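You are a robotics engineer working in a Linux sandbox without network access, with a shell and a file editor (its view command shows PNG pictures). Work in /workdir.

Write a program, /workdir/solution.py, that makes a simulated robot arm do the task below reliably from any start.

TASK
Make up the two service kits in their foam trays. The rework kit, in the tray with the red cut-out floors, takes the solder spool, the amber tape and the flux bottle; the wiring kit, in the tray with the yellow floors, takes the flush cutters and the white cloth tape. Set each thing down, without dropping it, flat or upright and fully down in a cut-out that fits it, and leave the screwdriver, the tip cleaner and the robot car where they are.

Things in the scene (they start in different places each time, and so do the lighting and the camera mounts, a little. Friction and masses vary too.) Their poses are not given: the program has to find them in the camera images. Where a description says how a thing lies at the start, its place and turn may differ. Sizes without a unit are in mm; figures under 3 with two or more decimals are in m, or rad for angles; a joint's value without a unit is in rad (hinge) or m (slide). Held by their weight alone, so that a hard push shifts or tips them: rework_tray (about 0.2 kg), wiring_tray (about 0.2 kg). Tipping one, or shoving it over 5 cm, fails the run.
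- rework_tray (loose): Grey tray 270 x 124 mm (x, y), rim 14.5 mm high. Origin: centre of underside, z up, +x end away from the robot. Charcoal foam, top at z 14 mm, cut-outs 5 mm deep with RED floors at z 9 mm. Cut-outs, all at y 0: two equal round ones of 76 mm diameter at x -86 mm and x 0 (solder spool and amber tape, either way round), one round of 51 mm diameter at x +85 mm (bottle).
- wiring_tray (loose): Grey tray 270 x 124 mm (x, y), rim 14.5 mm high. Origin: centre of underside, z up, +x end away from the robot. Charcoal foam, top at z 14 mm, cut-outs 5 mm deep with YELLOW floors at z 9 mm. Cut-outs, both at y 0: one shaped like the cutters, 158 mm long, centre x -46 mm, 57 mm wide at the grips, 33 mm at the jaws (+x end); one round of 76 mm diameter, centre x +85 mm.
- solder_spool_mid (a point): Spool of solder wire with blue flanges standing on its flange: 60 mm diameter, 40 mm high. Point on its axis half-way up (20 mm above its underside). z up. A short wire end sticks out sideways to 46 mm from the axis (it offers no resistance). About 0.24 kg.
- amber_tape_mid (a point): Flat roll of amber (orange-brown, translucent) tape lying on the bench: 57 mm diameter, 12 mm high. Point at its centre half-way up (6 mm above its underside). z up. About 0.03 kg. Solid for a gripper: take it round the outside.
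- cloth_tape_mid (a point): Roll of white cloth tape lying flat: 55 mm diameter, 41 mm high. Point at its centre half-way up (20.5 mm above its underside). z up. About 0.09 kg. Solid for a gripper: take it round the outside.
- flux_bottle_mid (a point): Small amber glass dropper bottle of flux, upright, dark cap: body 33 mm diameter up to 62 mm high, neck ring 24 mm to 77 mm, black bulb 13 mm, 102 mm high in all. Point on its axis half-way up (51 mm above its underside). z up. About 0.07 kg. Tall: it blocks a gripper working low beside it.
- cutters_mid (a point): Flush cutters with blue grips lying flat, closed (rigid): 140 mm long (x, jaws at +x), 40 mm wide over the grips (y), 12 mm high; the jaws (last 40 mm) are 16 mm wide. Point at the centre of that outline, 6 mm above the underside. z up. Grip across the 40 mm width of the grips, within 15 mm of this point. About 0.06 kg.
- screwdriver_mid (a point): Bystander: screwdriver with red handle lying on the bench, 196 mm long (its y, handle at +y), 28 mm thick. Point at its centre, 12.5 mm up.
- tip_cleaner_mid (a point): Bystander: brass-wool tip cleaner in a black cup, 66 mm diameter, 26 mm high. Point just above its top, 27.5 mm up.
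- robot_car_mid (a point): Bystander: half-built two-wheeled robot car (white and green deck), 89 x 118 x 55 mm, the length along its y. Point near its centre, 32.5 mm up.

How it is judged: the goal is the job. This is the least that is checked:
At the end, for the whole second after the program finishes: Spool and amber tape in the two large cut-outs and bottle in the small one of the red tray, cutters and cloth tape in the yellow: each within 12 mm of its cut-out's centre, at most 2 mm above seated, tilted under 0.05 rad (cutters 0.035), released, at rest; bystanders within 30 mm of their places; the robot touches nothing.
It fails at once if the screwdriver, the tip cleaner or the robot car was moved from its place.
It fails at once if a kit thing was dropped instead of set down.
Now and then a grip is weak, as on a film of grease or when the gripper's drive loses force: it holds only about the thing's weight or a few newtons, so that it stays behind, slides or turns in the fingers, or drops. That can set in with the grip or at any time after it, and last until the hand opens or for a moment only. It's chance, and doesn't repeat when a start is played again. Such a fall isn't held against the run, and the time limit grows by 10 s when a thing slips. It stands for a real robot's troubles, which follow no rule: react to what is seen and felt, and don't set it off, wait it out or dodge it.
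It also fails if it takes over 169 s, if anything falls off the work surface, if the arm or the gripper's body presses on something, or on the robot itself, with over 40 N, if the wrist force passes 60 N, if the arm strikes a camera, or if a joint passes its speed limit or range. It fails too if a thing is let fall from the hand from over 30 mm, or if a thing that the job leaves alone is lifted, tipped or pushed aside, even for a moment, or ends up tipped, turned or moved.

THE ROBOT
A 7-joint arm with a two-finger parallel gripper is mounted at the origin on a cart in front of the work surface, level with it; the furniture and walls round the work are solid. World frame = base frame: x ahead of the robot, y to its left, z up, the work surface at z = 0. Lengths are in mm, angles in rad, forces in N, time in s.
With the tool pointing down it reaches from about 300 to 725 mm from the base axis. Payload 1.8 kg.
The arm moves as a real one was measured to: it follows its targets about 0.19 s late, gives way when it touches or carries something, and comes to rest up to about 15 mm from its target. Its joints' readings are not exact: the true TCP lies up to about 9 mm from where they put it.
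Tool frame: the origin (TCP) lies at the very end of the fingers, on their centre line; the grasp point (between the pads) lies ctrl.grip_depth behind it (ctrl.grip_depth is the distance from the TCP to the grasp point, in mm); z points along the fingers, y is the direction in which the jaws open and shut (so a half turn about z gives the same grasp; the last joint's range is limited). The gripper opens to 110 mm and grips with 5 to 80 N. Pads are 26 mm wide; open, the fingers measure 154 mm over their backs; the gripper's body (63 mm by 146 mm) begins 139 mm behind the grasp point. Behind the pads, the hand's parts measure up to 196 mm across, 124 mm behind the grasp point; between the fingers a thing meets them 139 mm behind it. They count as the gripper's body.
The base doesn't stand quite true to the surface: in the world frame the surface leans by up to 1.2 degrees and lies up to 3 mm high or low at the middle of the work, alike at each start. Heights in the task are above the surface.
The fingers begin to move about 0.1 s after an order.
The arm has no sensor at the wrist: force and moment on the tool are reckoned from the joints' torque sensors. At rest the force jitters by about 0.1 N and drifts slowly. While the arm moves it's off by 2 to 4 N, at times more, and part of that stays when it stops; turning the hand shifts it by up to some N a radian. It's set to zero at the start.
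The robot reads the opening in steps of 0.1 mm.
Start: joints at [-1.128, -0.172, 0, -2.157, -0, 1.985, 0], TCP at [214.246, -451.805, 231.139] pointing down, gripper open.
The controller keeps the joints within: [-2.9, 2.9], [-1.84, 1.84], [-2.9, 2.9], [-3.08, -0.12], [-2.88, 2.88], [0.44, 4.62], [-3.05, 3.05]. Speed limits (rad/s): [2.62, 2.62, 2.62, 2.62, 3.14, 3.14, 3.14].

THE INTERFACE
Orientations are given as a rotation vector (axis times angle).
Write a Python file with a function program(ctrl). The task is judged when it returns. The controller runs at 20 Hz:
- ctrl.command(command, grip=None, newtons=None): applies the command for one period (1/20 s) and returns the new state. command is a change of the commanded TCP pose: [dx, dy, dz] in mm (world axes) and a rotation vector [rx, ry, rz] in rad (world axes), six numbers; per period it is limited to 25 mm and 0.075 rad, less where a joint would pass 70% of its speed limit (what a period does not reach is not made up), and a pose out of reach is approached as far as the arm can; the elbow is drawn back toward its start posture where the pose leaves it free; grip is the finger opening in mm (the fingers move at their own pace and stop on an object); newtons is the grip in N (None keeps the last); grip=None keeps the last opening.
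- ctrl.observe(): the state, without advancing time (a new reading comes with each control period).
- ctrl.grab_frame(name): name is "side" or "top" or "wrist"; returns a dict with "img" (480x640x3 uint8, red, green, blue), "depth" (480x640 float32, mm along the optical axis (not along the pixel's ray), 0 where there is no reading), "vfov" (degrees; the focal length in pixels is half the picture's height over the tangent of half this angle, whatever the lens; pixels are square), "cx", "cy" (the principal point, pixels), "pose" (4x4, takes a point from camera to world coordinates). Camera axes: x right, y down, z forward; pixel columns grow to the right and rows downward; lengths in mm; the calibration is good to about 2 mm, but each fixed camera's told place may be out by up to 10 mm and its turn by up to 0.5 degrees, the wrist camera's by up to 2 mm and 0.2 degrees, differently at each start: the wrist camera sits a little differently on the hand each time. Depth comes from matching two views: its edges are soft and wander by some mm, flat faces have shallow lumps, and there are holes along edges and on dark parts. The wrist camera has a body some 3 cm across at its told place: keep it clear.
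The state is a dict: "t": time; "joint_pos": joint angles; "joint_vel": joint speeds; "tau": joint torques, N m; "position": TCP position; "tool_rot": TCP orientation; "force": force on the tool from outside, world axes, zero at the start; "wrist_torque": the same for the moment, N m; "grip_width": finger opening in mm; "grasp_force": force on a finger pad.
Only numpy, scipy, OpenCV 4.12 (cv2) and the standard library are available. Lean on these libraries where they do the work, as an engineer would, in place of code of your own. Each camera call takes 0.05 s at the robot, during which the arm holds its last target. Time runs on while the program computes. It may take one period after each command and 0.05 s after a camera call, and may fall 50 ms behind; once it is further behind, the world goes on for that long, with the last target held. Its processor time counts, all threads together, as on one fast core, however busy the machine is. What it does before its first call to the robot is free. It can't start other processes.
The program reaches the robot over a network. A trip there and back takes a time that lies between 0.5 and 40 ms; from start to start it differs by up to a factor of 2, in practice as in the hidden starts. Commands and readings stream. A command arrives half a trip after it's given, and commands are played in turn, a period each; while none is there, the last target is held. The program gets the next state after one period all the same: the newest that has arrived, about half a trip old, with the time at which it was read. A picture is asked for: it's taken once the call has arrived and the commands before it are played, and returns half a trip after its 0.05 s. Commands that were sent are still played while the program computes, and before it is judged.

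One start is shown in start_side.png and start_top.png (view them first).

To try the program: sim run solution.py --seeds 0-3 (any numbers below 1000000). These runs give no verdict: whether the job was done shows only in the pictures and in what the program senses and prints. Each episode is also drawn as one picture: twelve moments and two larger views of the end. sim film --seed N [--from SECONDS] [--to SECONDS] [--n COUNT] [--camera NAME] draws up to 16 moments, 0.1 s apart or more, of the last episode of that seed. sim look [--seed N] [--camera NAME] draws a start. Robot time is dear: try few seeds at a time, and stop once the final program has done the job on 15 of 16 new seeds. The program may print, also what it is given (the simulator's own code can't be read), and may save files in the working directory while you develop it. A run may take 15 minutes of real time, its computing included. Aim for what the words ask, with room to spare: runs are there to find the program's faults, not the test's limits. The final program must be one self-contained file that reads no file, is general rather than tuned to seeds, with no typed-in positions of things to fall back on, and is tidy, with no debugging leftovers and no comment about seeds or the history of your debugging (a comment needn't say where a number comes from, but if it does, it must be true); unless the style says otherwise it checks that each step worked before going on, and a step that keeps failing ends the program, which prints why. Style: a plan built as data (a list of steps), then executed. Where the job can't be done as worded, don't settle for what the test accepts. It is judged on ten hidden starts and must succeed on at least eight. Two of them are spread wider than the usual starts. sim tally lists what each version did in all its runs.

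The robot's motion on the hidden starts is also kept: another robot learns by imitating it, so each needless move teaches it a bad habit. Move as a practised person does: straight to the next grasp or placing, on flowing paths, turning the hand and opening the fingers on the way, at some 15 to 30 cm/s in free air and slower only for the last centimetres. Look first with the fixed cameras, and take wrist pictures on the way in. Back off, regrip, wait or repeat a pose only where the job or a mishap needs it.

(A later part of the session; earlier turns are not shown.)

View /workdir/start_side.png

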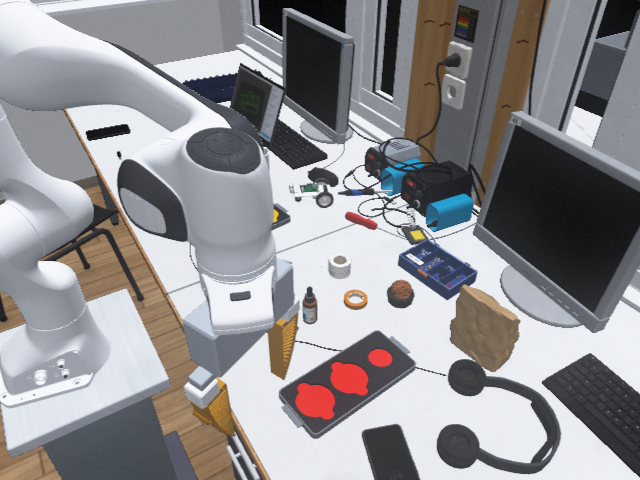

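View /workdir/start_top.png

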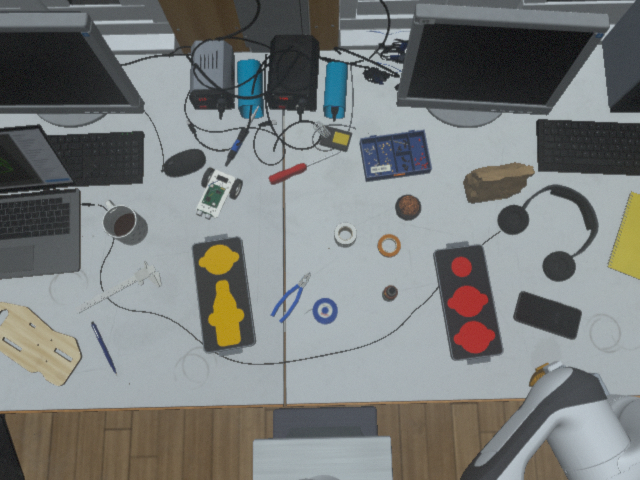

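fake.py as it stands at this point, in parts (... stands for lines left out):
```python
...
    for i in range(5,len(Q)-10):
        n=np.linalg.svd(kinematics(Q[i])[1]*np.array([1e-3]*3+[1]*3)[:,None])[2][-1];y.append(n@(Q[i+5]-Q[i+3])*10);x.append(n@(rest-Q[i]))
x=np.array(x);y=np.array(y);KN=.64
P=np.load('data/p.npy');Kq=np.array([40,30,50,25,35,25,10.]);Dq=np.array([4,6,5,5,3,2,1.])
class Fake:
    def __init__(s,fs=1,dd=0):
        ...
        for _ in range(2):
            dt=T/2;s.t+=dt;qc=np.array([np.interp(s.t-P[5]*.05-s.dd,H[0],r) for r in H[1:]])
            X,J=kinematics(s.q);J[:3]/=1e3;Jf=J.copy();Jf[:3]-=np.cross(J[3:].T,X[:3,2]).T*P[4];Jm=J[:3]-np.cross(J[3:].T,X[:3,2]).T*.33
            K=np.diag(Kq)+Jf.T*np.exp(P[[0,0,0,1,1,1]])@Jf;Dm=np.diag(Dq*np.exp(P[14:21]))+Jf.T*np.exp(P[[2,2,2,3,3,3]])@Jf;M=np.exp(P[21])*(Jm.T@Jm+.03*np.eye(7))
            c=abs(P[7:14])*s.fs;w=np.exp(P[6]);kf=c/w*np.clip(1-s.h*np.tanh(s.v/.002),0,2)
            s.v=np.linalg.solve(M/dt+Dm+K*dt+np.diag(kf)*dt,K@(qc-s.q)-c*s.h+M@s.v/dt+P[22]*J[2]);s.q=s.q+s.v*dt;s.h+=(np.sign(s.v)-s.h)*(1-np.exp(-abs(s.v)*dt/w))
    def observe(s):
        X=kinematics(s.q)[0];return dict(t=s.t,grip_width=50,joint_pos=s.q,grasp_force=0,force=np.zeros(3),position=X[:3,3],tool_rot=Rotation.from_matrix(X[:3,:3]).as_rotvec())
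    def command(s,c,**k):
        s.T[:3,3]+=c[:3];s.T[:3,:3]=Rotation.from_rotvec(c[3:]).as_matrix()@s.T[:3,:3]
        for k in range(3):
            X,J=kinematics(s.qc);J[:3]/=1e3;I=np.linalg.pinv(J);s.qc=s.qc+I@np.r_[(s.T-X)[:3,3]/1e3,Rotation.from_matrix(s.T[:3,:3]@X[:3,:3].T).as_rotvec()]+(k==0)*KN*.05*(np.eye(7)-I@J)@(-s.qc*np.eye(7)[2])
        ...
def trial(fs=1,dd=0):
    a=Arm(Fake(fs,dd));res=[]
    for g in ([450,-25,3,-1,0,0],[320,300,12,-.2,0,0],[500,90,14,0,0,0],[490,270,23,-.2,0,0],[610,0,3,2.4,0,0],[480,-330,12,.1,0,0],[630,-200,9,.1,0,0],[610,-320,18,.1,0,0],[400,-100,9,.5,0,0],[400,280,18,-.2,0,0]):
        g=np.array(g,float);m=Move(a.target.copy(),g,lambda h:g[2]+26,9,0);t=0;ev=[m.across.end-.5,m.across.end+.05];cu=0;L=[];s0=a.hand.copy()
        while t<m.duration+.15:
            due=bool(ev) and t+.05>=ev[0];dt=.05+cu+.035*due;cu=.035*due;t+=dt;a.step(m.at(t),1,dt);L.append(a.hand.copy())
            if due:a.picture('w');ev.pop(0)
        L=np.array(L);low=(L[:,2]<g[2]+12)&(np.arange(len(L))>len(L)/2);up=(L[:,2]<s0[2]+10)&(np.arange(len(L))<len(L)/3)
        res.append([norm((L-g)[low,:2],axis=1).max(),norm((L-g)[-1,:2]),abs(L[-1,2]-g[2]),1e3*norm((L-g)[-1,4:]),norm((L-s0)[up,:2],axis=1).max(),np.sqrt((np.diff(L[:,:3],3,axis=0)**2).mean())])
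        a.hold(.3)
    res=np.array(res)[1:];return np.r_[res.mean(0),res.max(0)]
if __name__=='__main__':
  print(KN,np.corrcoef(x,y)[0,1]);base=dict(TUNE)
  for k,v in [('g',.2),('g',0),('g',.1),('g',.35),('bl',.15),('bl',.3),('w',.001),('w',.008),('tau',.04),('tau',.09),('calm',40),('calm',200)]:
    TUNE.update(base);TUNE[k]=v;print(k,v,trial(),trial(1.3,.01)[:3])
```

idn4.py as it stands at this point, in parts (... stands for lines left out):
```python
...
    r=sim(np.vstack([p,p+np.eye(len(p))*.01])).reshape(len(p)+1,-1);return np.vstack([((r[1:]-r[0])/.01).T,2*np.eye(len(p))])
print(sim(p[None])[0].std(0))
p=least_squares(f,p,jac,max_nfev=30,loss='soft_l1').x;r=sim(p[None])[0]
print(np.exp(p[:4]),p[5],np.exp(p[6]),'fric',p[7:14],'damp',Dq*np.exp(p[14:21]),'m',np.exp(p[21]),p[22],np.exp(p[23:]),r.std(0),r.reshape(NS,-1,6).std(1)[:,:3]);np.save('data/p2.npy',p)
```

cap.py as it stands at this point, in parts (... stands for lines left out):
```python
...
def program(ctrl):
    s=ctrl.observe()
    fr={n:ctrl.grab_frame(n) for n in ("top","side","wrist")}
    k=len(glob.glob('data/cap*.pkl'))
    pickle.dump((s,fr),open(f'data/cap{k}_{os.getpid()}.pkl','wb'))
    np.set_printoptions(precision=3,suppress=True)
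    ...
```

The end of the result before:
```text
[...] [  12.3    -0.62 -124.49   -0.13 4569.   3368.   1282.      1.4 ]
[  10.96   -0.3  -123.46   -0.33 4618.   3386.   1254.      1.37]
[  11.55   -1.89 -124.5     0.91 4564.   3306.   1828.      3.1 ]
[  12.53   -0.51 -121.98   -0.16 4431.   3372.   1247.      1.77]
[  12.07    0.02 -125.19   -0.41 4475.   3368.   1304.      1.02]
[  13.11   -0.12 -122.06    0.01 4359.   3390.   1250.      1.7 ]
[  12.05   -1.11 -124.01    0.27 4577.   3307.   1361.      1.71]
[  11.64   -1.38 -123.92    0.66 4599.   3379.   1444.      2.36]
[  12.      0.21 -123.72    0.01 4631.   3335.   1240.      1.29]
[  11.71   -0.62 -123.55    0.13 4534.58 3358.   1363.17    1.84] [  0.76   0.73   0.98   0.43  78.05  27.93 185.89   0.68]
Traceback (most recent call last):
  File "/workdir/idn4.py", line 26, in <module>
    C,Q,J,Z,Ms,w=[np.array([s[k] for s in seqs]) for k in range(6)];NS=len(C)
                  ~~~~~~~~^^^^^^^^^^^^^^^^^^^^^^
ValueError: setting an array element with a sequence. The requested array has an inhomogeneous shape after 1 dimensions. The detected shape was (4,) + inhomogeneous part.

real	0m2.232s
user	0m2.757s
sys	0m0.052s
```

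```bash
cd /workdir; sed -i 's/\[:560\]/[:520]/' idn4.py; time python3 idn4.py 1651 1652 1653 1655
```

```text
[1.036 1.775 2.1   0.418 0.424 0.143]
[366.601  17.538  27.654   2.045] 2.033628343764292 0.0002584678815537699 fric [0.963 1.131 0.432 0.636 0.771 0.791 0.278] damp [6.742 5.865 3.433 5.136 2.769 2.031 1.203] m 5.0271750238961355 -1.205026171710406 [0.031 0.722 0.043 0.006 0.067 0.076 0.071] [0.77  1.332 1.208 0.34  0.328 0.116] [[0.873 1.49  1.477]
 [0.699 1.124 0.887]
 [0.699 1.196 1.205]
 [0.733 1.401 1.151]]

real	0m11.603s
user	0m21.081s
sys	0m0.080s
```

```bash
cd /workdir; python3 - <<'E'
s=open('p2.py').read()
s=s.replace("[6.3, 7.1, 4.2, 5.0, 3.6, 1.65, 1.1]","[6.7, 5.9, 3.4, 5.1, 2.8, 2.0, 1.2]").replace("np.repeat([510.0, 20], 3), np.repeat([38.0, 2.3], 3)","np.repeat([370.0, 17.5], 3), np.repeat([28.0, 2.0], 3)").replace("[1.5, 1.0, 0.9, 0.95, 0.7, 0.85, 0.4]","[1.0, 1.1, 0.45, 0.65, 0.75, 0.8, 0.3]").replace("= 6.0, 0.25, 0.64","= 6.0, 0.24, 0.64")
s=s.replace('''                  + self.MASS * flange[:3].T @ (velocity - self.velocity)[:3] / dt / 1000)''','''                  + flange[:3].T @ (self.MASS * acceleration + (0, 0, 9.81 * self.load)))''')
s=s.replace('''        torque = (self.FRICTION''','''        acceleration = np.clip((velocity - self.velocity)[:3] / dt / 1000, -1.2, 1.2)
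        torque = (self.FRICTION''')
s=s.replace("        self.sliding = np.zeros(7)\n","        self.sliding, self.load = np.zeros(7), 0.0       # the way each joint rubs; the mass in the hand\n")
s=s.replace("dt / 0.001)","dt / TUNE['w'])").replace("dt / self.EASING","dt / TUNE['e']").replace("PERIOD = 0.05\n","PERIOD = 0.05\nTUNE=dict(w=.001,e=.05,cu=.5,g=.2,calm=60,early=.05,creep=9,cs=25)\n").replace("/ 60) ** 2","/ TUNE['calm']) ** 2").replace("0.2 * calm","TUNE['g'] * calm").replace("creep / 25","creep / TUNE['cs']")
s=s.replace('''        change /= max(1.0, norm(change[:3]) / 24.5, norm(change[3:]) / 0.073,       # so that none is lost
                      (abs(np.linalg.pinv(J) @ change) / (0.6 * JOINT_SPEED * PERIOD)).max())
''','''        change[3] = np.clip(change[3], -0.068, 0.068)                 # within the robot's limits, so that none is lost
        change /= max(1.0, norm(change[:3]) / 24.5, norm(change[3:]) / 0.074,
                      (abs(np.linalg.pinv(J) @ change) / (0.65 * JOINT_SPEED * PERIOD)).max())
''').replace("= 1.2, 1.5, 0.5","= 1.1, 1.5, 0.5").replace("270.0, 180.0, 150.0","260.0, 180.0, 140.0")
open('p2.py','w').write(s)
s=open('fake.py').read().replace("data/p.npy","data/p2.npy").replace("*P[4];","*.2413;").replace(".T*.33",".T*.25").replace("M=np.exp(P[21])*(Jm.T@Jm+.03*np.eye(7))","M=np.exp(P[21])*(Jm.T@Jm)+np.diag(np.exp(P[23:]))")
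s=s.replace("dt=.05+cu+.035*due;cu=.035*due;","cu+=.072*due;x=cu*TUNE['cu'] if not due else .025;cu-=x;dt=.05+x;").replace("s.T[:3,3]+=c[:3];","s.C.append(c);s.T[:3,3]+=c[:3];").replace("s.fs=fs","s.C=[];s.fs=fs")
s=s.replace("np.sqrt((np.diff(L[:,:3],3,axis=0)**2).mean())","np.sqrt((np.diff(np.array(a.ctrl.C)[-len(L):,:3],axis=0)**2).sum(1).mean()),20*(L[np.argmax(low&(L[:,2]<g[2]+4))-1,2]-L[np.argmax(low&(L[:,2]<g[2]+4)),2]),g[2]-L[low,2].min()").replace("g[2]+26,9,0","g[2]+(26 if len(res)%2 else 60),TUNE['creep'],0").replace("m.across.end+.05]","m.across.end-.1]")
s=s[:s.index("if __name__")]+'''if __name__=='__main__':
  base=dict(TUNE);print('lat<12 latend zend tilt latup cmdrough vtouch overshoot')
  for k,v in [('g',.2),('g',.1),('w',.003),('e',.08),('cu',.3),('cu',1),('calm',30),('calm',120),('creep',13)]:
    TUNE.update(base);TUNE[k]=v;print(k,v,trial(),trial(1.3,.01)[:3])
'''
open('fake.py','w').write(s)
E
python3 fake.py
```

```text
lat<12 latend zend tilt latup cmdrough vtouch overshoot
g 0.2 [ 2.1   0.93  0.88  2.56  1.23  4.16 26.17 -0.54  3.35  2.03  1.48  3.84  2.03  5.68 57.91  1.61] [2.87 1.12 0.78]
g 0.1 [ 1.82  0.82  0.67  2.6   1.15  4.16 25.07 -0.46  2.7   1.9   1.18  5.03  2.02  5.69 41.05  1.01] [2.61 0.97 0.78]
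w 0.003 [ 2.2   1.19  0.82  2.83  1.22  3.84 26.15 -0.44  2.95  1.77  1.63  4.63  2.19  5.57 60.28  1.81] [2.5  0.97 0.82]
e 0.08 [ 2.41  1.12  1.1   2.83  1.19  3.63 29.36 -0.63  3.85  2.02  2.08  4.76  2.05  5.37 53.53  2.21] [2.52 1.07 1.  ]
cu 0.3 [ 2.36  0.92  0.87  2.81  1.2   5.15 27.49 -0.41  3.97  2.22  1.95  4.72  2.01  7.3  63.85  2.12] [3.33 1.19 0.76]
cu 1 [ 1.95  0.96  0.8   2.81  1.22  9.67 26.12 -0.48  3.04  1.82  1.39  5.04  2.15 12.57 56.25  1.55] [2.49 1.13 0.68]
calm 30 [ 1.79  0.88  0.72  2.43  1.2   4.16 24.21 -0.57  3.07  2.01  1.24  3.95  1.84  5.69 40.42  0.74] [2.73 1.09 0.71]
calm 120 [ 2.44  0.96  1.02  3.22  1.23  4.14 27.39 -0.46  4.11  1.78  2.36  5.06  2.01  5.65 59.17  2.63] [2.78 1.18 0.92]
creep 13 [ 1.77  0.69  0.96  2.17  1.03  4.03 18.75 -0.94  2.76  1.72  1.38  4.52  1.74  5.49 27.92 -0.49] [2.83 0.77 0.72]
```

```bash
cd /workdir; python3 - <<'E'
s=open('p1.py').read()
def rep(a,b,n=1):
    global s
    assert a in s,a
    s=s.replace(a,b)
rep("def __init__(self, name, colour, width, height, tip_height):\n        self.name, self.colour, self.width, self.height = name, colour, width, height","def __init__(self, name, colour, mass, width, height, tip_height):\n        self.name, self.colour, self.mass, self.width, self.height = name, colour, mass, width, height")
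rep("def __init__(self, name, colour, tip_height, rings):","def __init__(self, name, colour, mass, tip_height, rings):")
rep("super().__init__(name, colour, 2 *","super().__init__(name, colour, mass, 2 *")
rep('"cutters", "blue", 40.0','"cutters", "blue", 0.06, 40.0')
rep('"solder spool", "blue", 9','"solder spool", "blue", 0.24, 9');rep('"amber", 3,','"amber", 0.03, 3.5,');rep('"white", 9','"white", 0.09, 9');rep('"dark", 14','"dark", 0.07, 14');rep("40.0, 12.0, 3)","40.0, 12.0, 3.5)")
rep("        self.disturbed = False           # no longer where the map has it","        self.disturbed = False           # moved since the top picture, so it may lie any way")
# clutter
a=s.index("    def clutter(");b=s.index("class WristView")
s=s[:a]+'''    def clutter(self, known):
        """Points on whatever stands on the bench besides the known things, the trays and the arm."""
        solid = cv2.erode(self.height, np.ones((2, 2), np.uint8))
        height = np.where(self.mask("dark"), cv2.dilate(solid, np.ones((13, 13), np.uint8)), solid)[::2, ::2]
        v, u = np.nonzero((height > 12) & (height < 200))       # dark parts drop out of the depth
        p = self.lift(2.0 * np.c_[u, v], height[v, u, None].astype(float))
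        score, handle = self.match(self.mask("red"), 20, lambda q: (abs(q[..., :2]) < (48, 10)).all(-1),
                                   60, np.radians(np.arange(0, 180, 6)))
        if score > 0.4:                                         # so does the screwdriver's thin shaft
            p = np.vstack([p, apply(handle, grid(150, 6, 6).reshape(-1, 3) + (0, 0, 20))])
        p = p[(p[:, 0] > REACH[0] + 20) & (norm(p[:, :2], axis=1) < REACH[1] + 160)]
        for item in known:
            q = apply(inv(item.pose), p)
            if isinstance(item, Tray):
                p = p[~Tray.covers(q, 12)]
            else:
                p = p[item.distance(q * (1, 1, 0) + (0, 0, 5)) > 18]
        return p


def finger_offset(frame, mount, opening):
    """How far the open fingers appear from where they are, which is the error in the camera's told place."""
    x, y, z = apply(mount, depth_points(frame, 2)[frame["depth"][::2, ::2] > 0]).T
    inner = (abs(x) < 7) & (z > -110) & (z < -30) & (abs(abs(y) - opening / 2) < 6)
    dy = (np.median(y[inner & (y > 0)]) + np.median(y[inner & (y < 0)])) / 2
    into = abs(y - dy) - opening / 2
    front = (into > 8) & (into < 25) & (z > -112) & (z < -60) & (x > 3) & (x < 22)
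    root = (abs(x) < 7) & (into > 3) & (into < 9) & (z < -112) & (z > -135)
    offset = np.array([np.median(x[front]) - FINGER_FRONT, dy, np.median(z[root]) + FINGER_LENGTH])
    return np.clip(np.nan_to_num(offset), -3, 3)


'''+s[b:]
rep("PAD_HALF = 13.0\n","PAD_HALF, FINGER_FRONT, FINGER_LENGTH = 13.0, 11.7, 123.6\n")
a=s.index("        self.focal = frame");b=s.index("        self.bench = bench @ self.level")
s=s[:a]+'''        self.focal, self.centre = focal_length(frame), np.array([frame["cx"], frame["cy"]])
        self.stride = stride
        self.valid = frame["depth"][::stride, ::stride] > 0
        self.local = depth_points(frame, stride)
'''+s[b:]
rep("class View:",'''def focal_length(frame):
    return len(frame["depth"]) / 2 / np.tan(np.radians(frame["vfov"]) / 2)


def depth_points(frame, stride):
    """Every stride-th pixel as a point in the camera's frame."""
    depth = frame["depth"][::stride, ::stride]
    v, u = np.indices(depth.shape, np.float32) * stride
    scale = depth / focal_length(frame)
    return np.stack([(u - frame["cx"]) * scale, (v - frame["cy"]) * scale, depth], -1).astype(np.float32)


class View:''')
rep("(abs(x) < PAD_HALF + 2)","(abs(x) < PAD_HALF + 3)")
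# search
a=s.index("    def best_fit(");b=s.index("        if len(p) < 30:\n            return None")
s=s[:a]+'''    def best_fit(self, thing, guesses, points):
        """Fit from the few guesses closest to the points; a fit must also explain most of them."""
        few = points[::len(points) // 200 + 1]

        def gaps(T):
            return abs(thing.distance(apply(inv(T), few)))

        guesses = sorted(guesses, key=lambda T: np.minimum(gaps(T), 10).sum())
        fits = [self.fit_thing(thing, guess, points) for guess in guesses[:3]]
        return max(((T, fit * min(1.0, np.mean(gaps(T) < 4) / 0.7)) for T, fit in fits), key=lambda f: f[1])

    def search(self, thing, trays, others, clutter):
        """The thing's pose, however it lies, among the points that nothing else explains; or None."""
        p = self.loose_points(trays, self.hand[:3, 3], 600)
        p = p[(p[:, 2] < 130) & (p[:, 0] > 200) & (norm(p[:, :2], axis=1) < REACH[1] + 40)]
        p = p[cKDTree(clutter[:, :2]).query(p[:, :2], distance_upper_bound=6)[0] > 6]
        for other in others:
            p = p[other.distance(apply(inv(other.pose), p)) > 7]
'''+s[b:]
rep("            if fit > FAIR_FIT:\n                return found","            if fit > GOOD_FIT and apply(found, thing.skin)[:, 2].min() > -5:\n                return found")
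open('p1.py','w').write(s)

s=open('p2.py').read()
rep("TUNE=dict(w=.001,e=.05,cu=.5,g=.2,calm=60,early=.05,creep=9,cs=25)\n","")
for k,v in dict(w="0.002",e="self.EASING",calm="35",g="0.2",cs="25").items():rep(f"TUNE['{k}']",v)
rep("DELAY, EASING = 0.11, 0.05","DELAY, EASING = 0.11, 0.06");rep("LAG = 0.18","LAG = 0.19");rep("YAW_RANGE = 2.8 ","YAW_RANGE = 2.92")
rep('''    def picture(self''','''    def halt(self):
        """Stop as short as the commands under way allow."""
        self.target = self.eased[1].copy()
        self.eased[0] = self.target

    def picture(self''')
a=s.index("def hand_clearance");b=s.index("def crowding")
s=s[:a]+'''def hand_clearance(hand, opening, points):
    """The least gap between the points and the open hand: fingers, body, and camera on the +x side."""
    x, y, z = apply(inv(hand_pose(hand)), points[points[:, 2] > hand[2] - 1]).T
    half_x = np.select([(z < -190) & (x > 0), z < -220, z < -120], [100, 60, 35], PAD_HALF)
    half_y = np.where(z < -120, 100, opening / 2 + finger_thickness(np.maximum(-z, 0)))
    return box_distance(abs(x) - half_x, abs(y) - half_y).min(initial=50.0)


'''+s[b:]
a=s.index("def yaw_choices");b=s.index("def passes_over")
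s=s[:a]+'''def wound(T):
    """The hand vector for a pose, with its yaw wound as the last joint needs; None if that is out of range."""
    away = np.arctan2(T[1, 3], T[0, 3])
    hand = hand_vector(T, away)
    return hand if abs(hand[3] - away) < YAW_RANGE else None


def leans(held):
    return tilt(held @ DOWN) > 0.3


def grasps(thing):
    """Ways to hold the thing: (its pose in the hand's frame, a cost in mm of travel)."""
    lean, up = tilt(thing.pose), thing.pose[2, :3]
    level_jaws = np.arctan2(up[1], up[0])
    if thing.round and lean > 0.6:
        # Fallen over: the hand leans one way to take it and the other way to stand it up,
        # best with the camera then on top.
        middle = pose(0, 0, min(0.55 * thing.height, 34), level_jaws)
        return [(inv(middle @ pose(pitch=lean / 2 + extra) @ pose(0, 0, -10, side) @ DOWN), cost + 2000 * abs(extra))
                for extra in (-0.2, 0, 0.2, 0.35) for side, cost in ((np.pi, 0), (0, 1000))]
    if not thing.round:                  # askew only if the wrist cannot turn far enough; the jaws square it
        turns = [(0, 0), (np.pi, 0), (0.25, 3000), (-0.25, 3000)]
    elif lean > 0.12:
        turns = [(level_jaws, 0), (level_jaws + np.pi, 0)]
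    else:
        turns = [(turn, 0) for turn in np.radians(np.arange(0, 360, 10))]
    tip = thing.tip_height
    if thing.pose[2, 3] > FLOOR - 2:     # on a tray: stay above the foam
        tip = max(tip, RIM + 1.5 - thing.pose[2, 3])
    return [(inv(pose(thing.grip_x, 0, tip, turn) @ DOWN), cost) for turn, cost in turns]


def seatings(thing, held, slot):
    """Hand vectors that seat a thing held like this: jaws across the tray, unless the hand must lean."""
    turns = [0.0]
    if thing.round:
        jaws = inv(held)[:2, 1]
        turns = np.arctan2(jaws[0], jaws[1]) + np.arange(0, 2 * np.pi, np.pi / 6 if leans(held) else np.pi)
    seats = (wound(slot.pose @ pose(yaw=turn) @ inv(held)) for turn in turns)
    return [seat for seat in seats if seat is not None]


def travel(a, b):
    """The cost of moving between hand vectors, in mm; turning is cheap while it keeps pace."""
    length, turn = norm(a[..., :2] - b[..., :2], axis=-1), abs(a[..., 3] - b[..., 3])
    return np.maximum(length, turn * SPEED / TURN_SPEED) + 30 * turn


Option = namedtuple("Option", "held hand seat cost")


def grasp_options(thing, slot):
    """Each way to take the thing and seat it, with the cost of the carry."""
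    hands = ((held, wound(thing.pose @ inv(held)), cost) for held, cost in grasps(thing))
    return [Option(held, hand, seat, cost + travel(hand, seat))
            for held, hand, cost in hands if hand is not None for seat in seatings(thing, held, slot)]


'''+s[b:]
rep('''            options = grasp_options(thing, slot)
            if not options:
                raise Failed(f"the wrist cannot turn the {thing.name} to its cut-out")
            hands, seats = (np.array([option[i] for option in options]) for i in (1, 2))
''','''            _, hands, seats, carry = map(np.array, zip(*grasp_options(thing, slot)))
''')
rep("hands, seats, travel(hands, seats) + costs.pop","hands, seats, carry + costs.pop")
rep('''for action in ("pick", "place")]''','''for action in TRANSFER]''')
rep('''def make_plan(''','''TRANSFER = ["pick", "carry", "release"]


def make_plan(''')
open('p2.py','w').write(s)
s=open('p1.py').read();rep("import Counter, deque","import Counter, deque, namedtuple");open('p1.py','w').write(s)
E
cat > p3.py <<'E'
# ---------------------------------------------------------------- doing the steps

GRIP_FORCE, WEAK_GRIP, LIGHT_GRIP, TOUCH_FORCE = 40.0, 28.0, 5.0, 7.0
ATTEMPTS = 7                             # per thing


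class Regrip(Failed):
    """The thing is still between the fingers, but is not held well enough to go on with."""


def settled(found):
    """A measured pose, made level and put on the bench or the floor if it evidently lies flat there."""
    if tilt(found) > 0.06:
        return found
    height = next((level for level in (0.0, FLOOR) if abs(found[2, 3] - level) < 2.5), found[2, 3])
    return pose(*found[:2, 3], height, heading(found))


def misfit(thing, at, slot):
    """How far the thing at this pose overlaps the foam, and how high its underside is over the floor."""
    underside = apply(inv(slot.tray.pose) @ at, thing.skin[thing.skin[:, 2] == 0])
    overlap = max(slot.tray.distance(underside).max(), norm((at - slot.pose)[:2, 3]) - 9)
    return overlap, underside[:, 2].max() - FLOOR


def seated(thing, at, slot):
    overlap, gap = misfit(thing, at, slot)
    return overlap < 2 and gap < 3


class Job:
    def __init__(self, ctrl):
        self.things, self.trays, self.layouts = make_kits()
        self.arm = Arm(ctrl)
        frame = self.arm.picture("wrist")
        told = inv(hand_pose(self.arm.hand)) @ frame["pose"]
        self.mount = pose(*-finger_offset(frame, told, self.arm.width)) @ told     # the camera in the hand
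        self.mount_error = inv(told) @ self.mount
        self.bench = self.clutter = None
        self.holding = self.held = self.held_width = None    # a thing, its pose in the hand, the opening
        self.steps, self.done = deque(), {}

    def survey(self):
        """Map the bench from above and return the plan."""
        view = TopView(self.arm.picture("top"))
        self.bench = view.bench
        for tray in self.trays:
            tray.pose = view.find_tray(tray)
        for thing in self.things:
            thing.pose = view.find_thing(thing)
        self.clutter = view.clutter(self.trays + self.things)
        return make_plan(self.things, self.layouts, self.obstacles(self.things), self.here())

    def run(self, plan):
        """Do the steps in turn.  One that fails is replaced by the steps that make up for it."""
        self.steps, failures = deque(plan), Counter()
        while self.steps:
            step = self.steps.popleft()
            log("STEP", step.action, step.thing and step.thing.name)
            try:
                getattr(self, step.action)(step)
            except Failed as why:
                self.arm.halt()
                failures[step.thing] += 1
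                if failures[step.thing] >= ATTEMPTS:
                    raise Failed(f"{why}, at the last of {ATTEMPTS} attempts") from None
                print(f"{self.arm.time:.1f} s: {why}; trying again.")
                if not self.holding:
                    remedy = ["find"] + TRANSFER
                elif isinstance(why, Regrip) or step.action == "put_down":
                    remedy = ["put_down", "find"] + TRANSFER
                else:
                    remedy = ["check_load", "carry", "release"]
                self.reschedule(step.thing, step.slot, remedy, 0)

    def reschedule(self, thing, slot, actions, position):
        """Replace the steps that are left for a thing."""
        steps = [step for step in self.steps if step.thing is not thing]
        steps[position:position] = [Step(action, thing, slot) for action in actions]
        self.steps = deque(steps)

    # -- knowing where things are

    def obstacles(self, without=()):
        items = [item for item in self.trays + self.things if item not in without]
        return np.vstack([self.clutter] + [apply(item.pose, item.skin) for item in items])

    def here(self):
        """The hand's present target, in the bench frame."""
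        return hand_vector(inv(self.bench) @ hand_pose(self.arm.target), self.arm.target[3])

    def look(self):
        frame = self.arm.picture("wrist")
        view = WristView({**frame, "pose": frame["pose"] @ self.mount_error}, self.bench, self.mount, self.arm.width)
        self.bench = view.bench
        return view

    def anchor(self, item, found):
        """Slide the map so that the item lies where it was just seen; that sets its neighbours right too."""
        shift = pose(*(found - item.pose)[:2, 3])
        self.bench = self.bench @ shift
        item.pose = inv(shift) @ found

    def measure_held(self, view):
        """Update the thing's pose in the hand; return how far it has shifted, or None if it is not made out."""
        thing = self.holding
        guess = view.hand @ self.held
        found, fit = view.measure(thing, guess, self.trays, 8)
        if fit < FAIR_FIT:               # it may have slid along the pads or turned between them
            points = view.loose_points(self.trays, view.hand[:3, 3], thing.radius + 30)
            points = points[abs(apply(inv(view.hand), points)[:, 1]) < thing.width / 2 + 2]
            guesses = [view.hand @ pose(0, 0, slide - 8, 0, turn) @ pose(z=8) @ self.held
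                       for slide in np.arange(0, 0.8 * thing.height + 8, 8) for turn in np.arange(-1.5, 1.6, 0.25)]
            if len(points) > 30:
                found, fit = view.best_fit(thing, guesses, points)
        log("held", (inv(view.hand) @ found - self.held)[:3, 3], (inv(found) @ guess)[:2, 2], fit)
        if fit < FAIR_FIT:
            return None
        self.held = inv(view.hand) @ found
        return norm(apply(found, thing.skin) - apply(guess, thing.skin), axis=1).mean()

    # -- moving

    def plan_move(self, goal, opening, creep=0.0, lift=0.0):
        start = self.here()
        points = nearby(self.obstacles([self.holding]), (start + goal) / 2, norm((goal - start)[:2]) / 2 + 250)
        load = apply(self.held, self.holding.skin) if self.holding else np.zeros((1, 3))

        def safe_height(hand):
            hanging = apply(pose(0, 0, 0, 0, *hand[4:]) @ DOWN, load)
            back, front = min(hanging[:, 0].min(), -PAD_HALF), max(hanging[:, 0].max(), PAD_HALF)
            x, y, z = apply(inv(pose(hand[0], hand[1], 0, hand[3])), points).T
            gap = box_distance(np.maximum(back - x, x - front), abs(y) - opening / 2 - 5)
            steepness = np.interp(norm(hand[4:]), (0.1, 0.9), (1.9, 0.3))    # of the hand's flanks
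            return np.max(z - steepness * np.maximum(gap - 14, 0), initial=0) + 20 - min(hanging[:, 2].min(), 0)

        return Move(start, goal, safe_height, creep, lift)

    def follow(self, move, looks=(), entry=None, guard=None, opening=None):
        """Carry out a move; return False if the hand met something on the way down.

        Looks are (time, function): the function takes a picture and may return a better goal,
        which is blended in.  Below `entry` over the goal the hand feels for contact, and it goes
        there only once it is in line.  The fingers go to `opening` when they are clear to.
        """
        arm, bench, looks = self.arm, self.bench, deque(sorted(looks, key=lambda look: look[0]))

        def for_robot(vector, bench):
            return hand_vector(bench @ hand_pose(vector), vector[3])

        wanted, shift = np.zeros((2, 6))
        gate = np.inf if entry is None else max(move.time_below(entry), move.across.end)
        forces = deque([arm.force[2]], maxlen=10)
        t, pace, patience, owed = 0.0, 1.0, 2.0 if looks else 0.0, 0.0
        while t < move.duration or looks or norm((wanted - shift) * (1, 1, 1, 50, 50, 50)) > 0.7:
            off = wanted - shift - arm.error
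            waiting = abs(t - gate) < 0.1 and patience > 0 and norm(off * (1, 1, 0, 30, 50, 50)) > 7
            if waiting and pace == 1: log("wait", off)
            patience -= PERIOD * waiting
            pace = np.clip(pace + (-0.3 if waiting else 0.25), 0, 1)
            looking = bool(looks) and t + PERIOD >= min(looks[0][0], move.duration)
            owed += PICTURE_PAUSE * looking                  # made up in the periods around the picture
            dt = PERIOD + owed * (0.35 if looking else 0.5)
            t, owed = t + pace * dt, owed - (dt - PERIOD)
            shift += np.clip(0.4 * (wanted - shift), *np.outer((-1, 1), (6, 6, 6, 0.02, 0.02, 0.02)))
            sinking = t > gate + 0.1
            arm.step(for_robot(move.at(t), bench) + shift, (1, 1, 0.4 if sinking else 1, 1, 1, 1), dt,
                     grip=opening if t > move.clear else None)
            if guard:
                guard()
            if not sinking:
                forces.append(arm.force[2])
            elif arm.force[2] - np.median(forces) > TOUCH_FORCE:
                arm.target[2] = arm.hand[2]
                return False
            self.free_force = np.median(forces)
            if looking and (goal := looks.popleft()[1]()) is not None:
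                wanted = for_robot(goal, self.bench) - for_robot(move.goal, bench)
        return True

    def clear_view_times(self, move, thing, opening):
        """The moments late in the move at which the wrist camera sees the thing past the fingers."""
        outline, eye = apply(thing.pose, thing.skin[::5]), self.mount[:3, 3]
        for t in np.arange(max(move.across.end - 0.55, 0.3), move.across.end - 0.25, PERIOD):
            p = apply(inv(hand_pose(move.at(t - LAG + PERIOD))), outline)
            passing = eye + (p - eye) * (eye[0] - PAD_HALF) / np.maximum(eye[0] - p[:, :1], 1)
            clear = (passing[:, 2] > 5) | (abs(passing[:, 1]) < opening / 2)
            x, y, z = apply(inv(self.mount), p).T
            if np.mean(clear & (abs(x) < 0.9 * z) & (abs(y) < 0.6 * z)) > 0.9:
                yield t

    def check_grip(self):
        """Notice the thing leaving the fingers."""
        arm, thing = self.arm, self.holding
        if arm.width < self.held_width - 6:
            arm.halt()
            arm.hold(0.15)
            self.held_width = arm.width
            if arm.width > 8 and arm.squeeze > 0:
                raise Failed(f"the {thing.name} slid in the fingers")
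            self.holding, arm.load = None, 0.0
            raise Failed(f"the {thing.name} slipped out of the fingers")

    def let_go(self):
        arm = self.arm
        arm.load = 0.0
        if not arm.hold(1.0, lambda: arm.width > self.held_width + 6, grip=self.held_width + 21, newtons=GRIP_FORCE):
            raise Failed("the fingers do not open")
        self.holding = None

    def choose_grasp(self, thing, slot, opening):
        """The cheapest workable way to take the thing."""
        start, fallen = self.here(), tilt(thing.pose) > 0.3
        at_thing = nearby(self.obstacles([thing]), thing.pose[:3, 3], 320 if fallen else 110)
        at_slot = nearby(self.obstacles([thing, slot.tray]), slot.pose[:3, 3], 320 if fallen else 0)
        for option in sorted(grasp_options(thing, slot), key=lambda option: (
                travel(start, option.hand) + option.cost + crowding(hand_clearance(option.hand, opening, at_thing))
                + (crowding(hand_clearance(option.seat, opening, at_slot)) if fallen else 0))):
            if not fallen or within_reach(self.arm.joints, [start, option.hand, option.seat]):
                return option
        raise Failed(f"the hand cannot take the {thing.name} as it lies")

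    def choose_seat(self, slot):
        """A hand vector that seats the thing as it is now held."""
        thing, start = self.holding, self.here()
        seats = sorted(seatings(thing, self.held, slot), key=lambda seat: travel(start, seat))
        if leans(self.held):
            others = nearby(self.obstacles([thing, slot.tray]), slot.pose[:3, 3], 320)
            seats.sort(key=lambda seat: crowding(hand_clearance(seat, self.arm.width + 20, others)))
            seats = (seat for seat in seats if thing.height > 20 and within_reach(self.arm.joints, [start, seat]))
        for seat in seats:
            return seat
        raise Regrip(f"the {thing.name} cannot be seated as it is held")

    # -- the steps of the plan

    def pick(self, step):
        """Go to the thing, sighting it on the way, and grip it."""
        thing, arm = step.thing, self.arm
        opening = thing.width + 2 * JAW_ROOM
        held, goal, _, _ = self.choose_grasp(thing, step.slot, opening)
        seen = False

        def sight(last=False):
            nonlocal seen
            view = self.look()
            guess = thing.pose if thing.disturbed else view.centre_on(thing, thing.pose, self.trays)
            found, fit = view.measure(thing, guess, self.trays)
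            log("sight", thing.name, (found - thing.pose)[:3, 3], tilt(found), fit)
            if fit > (FAIR_FIT if thing.disturbed else GOOD_FIT):
                seen = True
                self.anchor(thing, settled(found))
                return hand_vector(thing.pose @ inv(held), goal[3])
            if last and not seen:
                raise Failed(f"the {thing.name} is not where it was expected")
            return None

        move = self.plan_move(goal, max(opening, arm.width), 6)
        entry = apply(thing.pose, thing.skin)[:, 2].max() - goal[2] + 6
        looks = [(t, sight) for t in islice(self.clear_view_times(move, thing, opening), 1)]
        looks.append((move.across.end - 0.05, lambda: sight(last=True)))
        if self.follow(move, looks, entry, opening=opening):
            arm.hold(0.4, lambda: norm((arm.hand - arm.target)[:3]) < 3.5, adapt=(1, 1, 0.3, 1, 1, 1))
        elif self.here()[2] > goal[2] + 0.3 * entry:
            raise Failed(f"the fingers met something beside the {thing.name}")
        log("at grasp", arm.hand - arm.target)
        arm.hold(0.6, lambda: arm.squeeze > WEAK_GRIP, grip=0, newtons=GRIP_FORCE)
        log("gripped", arm.width, arm.squeeze, arm.hand - arm.target)
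        thing.disturbed = True
        if not -12 < arm.width - thing.width < 4:
            raise Failed(f"the fingers closed to {arm.width:.0f} mm on the {thing.name}")
        if arm.squeeze < WEAK_GRIP:
            raise Failed(f"the grip on the {thing.name} is weak")
        held = inv(hand_pose(arm.hand)) @ self.bench @ thing.pose
        if not thing.round:              # the jaws square it as well as centre it
            held = pose(yaw=-np.arctan(held[1, 0] / held[0, 0])) @ held
        self.holding, self.held, self.held_width = thing, pose(y=-held[1, 3]) @ held, arm.width
        arm.load = thing.mass

    def carry(self, step):
        """Take the thing to its cut-out and lower it in, sighting both on the way."""
        thing, slot, arm = step.thing, step.slot, self.arm
        goal = self.choose_seat(slot)

        def far_to_go():
            return norm((self.here() - goal)[:2]) > 60

        def feel():
            self.check_grip()
            if arm.squeeze < WEAK_GRIP and far_to_go():
                raise Regrip(f"the grip on the {thing.name} is weak")

        def sight():
            view = self.look()
            shift = self.measure_held(view) or 0.0
            if shift > 8 and far_to_go():
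                raise Regrip(f"the {thing.name} slid in the fingers")
            seats = [seat for seat in seatings(thing, self.held, slot) if abs(seat[3] - goal[3]) < 0.4]
            if not seats or norm((seats[0] - goal)[4:]) > 0.25:
                raise Failed(f"the {thing.name} turned in the fingers")
            found = view.find_tray(slot.tray) if norm((self.here() - goal)[:2]) < 130 else None
            log("tray", None if found is None else (found - slot.tray.pose)[:3, 3])
            seat = inv(slot.pose) @ hand_pose(seats[0] - upward(1.0))
            if found is not None:
                self.anchor(slot.tray, found)
            return hand_vector(slot.pose @ seat, goal[3])

        in_line = misfit(thing, hand_pose(self.here()) @ self.held, slot)[0] < -2
        lift = 0 if in_line else np.clip(goal[2] + 16 - self.here()[2], 0, 16)
        move = self.plan_move(goal - upward(1.0), arm.width, 0 if in_line else 12, lift)
        times = [max(move.across.end - 0.05, 0.3)]
        for t in (move.across.end - 0.55, 0.55):
            times += [t] if 0.5 < t < times[-1] - 0.35 else []
        self.follow(move, [(t, sight) for t in times], 16, feel)

    def release(self, step):
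        """Let go if the thing is seen to be down in its cut-out, and see that it stays so."""
        thing, slot, arm = step.thing, step.slot, self.arm
        arm.hold(0.1, self.check_grip, adapt=(1, 1, 0, 1, 1, 1))
        view = self.look()
        if self.measure_held(view) is None:
            raise Regrip(f"the {thing.name} cannot be made out in the fingers")
        at = view.hand @ self.held
        rel = inv(slot.pose) @ at
        log("DOWN", thing.name, rel[:3, 3], tilt(rel), misfit(thing, at, slot), arm.force[2] - self.free_force, arm.hand - arm.target)
        if not seated(thing, at, slot):
            raise Failed(f"the {thing.name} did not go down into its cut-out")
        self.let_go()
        thing.pose = settled(at)
        found, fit = self.look().measure(thing, at, self.trays, 8)
        log("released", (inv(slot.pose) @ found)[:3, 3], tilt(found), fit, misfit(thing, found, slot))
        if fit < FAIR_FIT or not seated(thing, found, slot):
            raise Failed(f"the {thing.name} is not seated")
        self.done[thing] = slot

    def withdraw(self, _):
        """Lift the hand clear of the last thing."""
        goal = self.here()
        goal[2] = nearby(self.obstacles(), goal, 60)[:, 2].max(initial=goal[2]) + 30
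        self.follow(self.plan_move(goal, self.arm.width))
        self.arm.hold(LAG)

    # -- the steps that make up for a mishap

    def check_load(self, step):
        """See afresh how the thing is held and where its cut-out is."""
        thing, slot, arm = step.thing, step.slot, self.arm
        arm.hold(0.1, self.check_grip)
        view = self.look()
        if self.measure_held(view) is None:
            raise Regrip(f"the {thing.name} cannot be made out in the fingers")
        if seated(thing, view.hand @ self.held, slot):
            self.reschedule(thing, slot, ["release"], 0)
        elif norm((view.hand - slot.pose)[:2, 3]) > 60:
            self.reschedule(thing, slot, ["put_down", "find"] + TRANSFER, 0)

    def put_down(self, step):
        """Set a badly held thing on the nearest free place on the bench, to take it afresh."""
        thing, arm = step.thing, self.arm
        arm.hold(0.1, self.check_grip)
        view = self.look()
        self.measure_held(view)
        self.check_grip()
        goal = hand_vector(view.hand, self.here()[3])
        skin = apply(view.hand @ self.held, thing.skin)
        if skin[:, 2].min() > 2:
            others = cKDTree(self.obstacles([thing])[:, :2])
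            offsets = sorted(grid(200, 200, 8)[..., :2].reshape(-1, 2), key=norm)
            goal[:2] += next((offset for offset in offsets if abs(norm(goal[:2] + offset) - np.mean(REACH)) < 190
                              and others.query(skin[::4, :2] + offset)[0].min() > 8 + 0.4 * min(norm(offset), 40)), 0)
        goal[2] = max(goal[2] - skin[:, 2].min() - 1, 3)
        self.follow(self.plan_move(goal, arm.width, 4 * (skin[:, 2].min() > 6)), entry=np.inf, guard=self.check_grip)
        arm.hold(0.15, self.check_grip)
        self.measure_held(self.look())
        self.lay_flat()
        thing.pose = hand_pose(self.here()) @ self.held
        self.let_go()

    def lay_flat(self):
        """Tip a thing that has landed on one edge down flat, letting it turn in a light grip."""
        thing, start = self.holding, self.here()
        at = hand_pose(start) @ self.held
        if not 0.15 < tilt(at) < (1.7 if thing.height < 20 else 0.7):
            return
        skin = apply(at, thing.skin)
        edge = skin[skin[:, 2] < skin[:, 2].min() + 2].mean(0)
        axis = np.cross(at[:3, 2], (0, 0, 1))
        pads = apply(hand_pose(start), np.array([0, 0, -5.0]))
        goal = start.copy()
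        goal[:3] += edge + Rotation.from_rotvec(axis / norm(axis) * tilt(at)).apply(pads - edge) - pads
        goal[2] = max(goal[2], 3)
        self.arm.hold(0.1, grip=0, newtons=LIGHT_GRIP)
        self.follow(Move(start, goal, lambda hand: goal[2] - 10, 0, 0), entry=np.inf)
        self.arm.hold(LAG)

    def find(self, step):
        """Look for a thing that is not where it should be: from here, then from higher up."""
        thing, arm = step.thing, self.arm
        opening = max(arm.width, thing.width + 2 * JAW_ROOM)
        arm.hold(0.6, lambda: arm.width > opening - 8, grip=opening, newtons=GRIP_FORCE)
        start, others = self.here(), [other for other in self.things if other is not thing]
        middle = np.mean([tray.pose[:2, 3] for tray in self.trays], 0)
        for viewpoint in (None, np.r_[start[:2], max(start[2], 150), start[3], 0, 0], np.r_[middle - (60, 0), 280, 0, 0, 0]):
            if viewpoint is not None:
                self.follow(self.plan_move(viewpoint, arm.width))
            arm.hold(0.15)
            view = self.look()
            for tray in self.trays:
                if (found := view.find_tray(tray)) is not None:
                    tray.pose = found
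            if (found := view.search(thing, self.trays, others, self.clutter)) is not None:
                break
        else:                            # the map may have taken it for clutter
            if (found := view.search(thing, self.trays, others, self.clutter[:0])) is None:
                raise Failed(f"the {thing.name} is nowhere to be seen")
            self.clutter = self.clutter[thing.distance(apply(inv(found), self.clutter)) > 15]
        thing.pose, thing.disturbed = settled(found), True
        if seated(thing, found, step.slot):
            self.reschedule(thing, step.slot, [], 0)
            self.done[thing] = step.slot
        for other, slot in list(self.done.items()):          # the fall may have knocked another out of place
            if other is not thing and not view.hides(other):
                at, fit = view.measure(other, other.pose, self.trays)
                if fit < 0.5 or (fit > GOOD_FIT and not seated(other, at, slot)):
                    self.reschedule(other, self.done.pop(other), ["find"] + TRANSFER, -1)


def program(ctrl):
    job = Job(ctrl)
    try:
        job.run(job.survey())
        print("Both kits are made up.")
    except Failed as why:
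        print(f"Stopped: {why}.")
E
sed -i 's/^from dataclasses import dataclass/from dataclasses import dataclass\nfrom itertools import islice/' p1.py; sed -i 's/^PERIOD = 0.05/PERIOD, PICTURE_PAUSE = 0.05, 0.072/' p2.py
cat > t3.py <<'E'
import pickle,glob,time
_rec={};log=lambda *a:None
exec(open('p1.py').read()+open('p2.py').read()+open('p3.py').read())
np.set_printoptions(precision=2,suppress=True,linewidth=200)
ims=[]
class C:
    def __init__(s,a,b):s.s=a;s.f=b
    def observe(s):return s.s
    def grab_frame(s,n):return s.f[n]
for fn in sorted(glob.glob('data/cap*.pkl')):
    s,fr=pickle.load(open(fn,'rb'));j=Job(C(s,fr));t=time.process_time();plan=j.survey()
    print(round(time.process_time()-t,2),j.mount[:3,3],[(p.thing.name[:5],round(hand_clearance(j.choose_grasp(p.thing,p.slot,p.thing.width+22).hand,p.thing.width+22,j.obstacles([q.thing for q in plan[:i+1]])))) for i,p in enumerate(plan) if p.action=='pick'])
    v=TopView(fr['top']);im=cv2.resize(fr['top']['img'],None,fx=1.5,fy=1.5)
    for u in v.project(j.clutter): im[int(u[1]*1.5+.75),int(u[0]*1.5+.75)]=(255,0,255)
    ims.append(im[195:630,195:840])
cv2.imwrite('v.png',np.vstack([np.hstack(ims[i:i+3]) for i in range(0,6,3)])[...,::-1])
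E
OMP_NUM_THREADS=1 python3 t3.py
```

View /workdir/v.png

```text
0.7 [  82.95    3.3  -221.06] [('amber', 48), ('flux ', 50), ('cutte', 35), ('cloth', 16), ('solde', 50)]
0.79 [  82.8     5.2  -222.34] [('cutte', 10), ('flux ', 16), ('solde', 49), ('cloth', 50), ('amber', 45)]
0.6 [  83.63    3.28 -222.64] [('flux ', 21), ('amber', 25), ('cloth', 13), ('cutte', 45), ('solde', 48)]
0.66 [  81.59    3.94 -220.56] [('flux ', 19), ('cloth', 50), ('amber', 50), ('cutte', 50), ('solde', 32)]
0.73 [  82.95    3.66 -221.55] [('flux ', 50), ('cloth', 50), ('solde', 50), ('cutte', 50), ('amber', 15)]
0.8 [  82.34    5.21 -220.83] [('cloth', 50), ('cutte', 31), ('amber', 23), ('flux ', 50), ('solde', 38)]
0.7 [  81.38    3.82 -223.04] [('cloth', 17), ('flux ', 23), ('amber', 22), ('solde', 50), ('cutte', 46)]
0.71 [  81.84    3.3  -219.83] [('flux ', 50), ('solde', 50), ('amber', 18), ('cloth', 29), ('cutte', 50)]
0.77 [  80.77    3.44 -222.96] [('amber', 50), ('cloth', 14), ('cutte', 31), ('flux ', 23), ('solde', 50)]
0.8 [  81.84    4.44 -221.05] [('solde', 34), ('cutte', 50), ('flux ', 19), ('cloth', 43), ('amber', 21)]
0.84 [  82.28    4.71 -221.23] [('flux ', 46), ('solde', 46), ('amber', 31), ('cloth', 50), ('cutte', 50)]
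0.68 [  81.9     3.12 -221.38] [('solde', 50), ('flux ', 50), ('amber', 17), ('cutte', 50), ('cloth', 50)]
```

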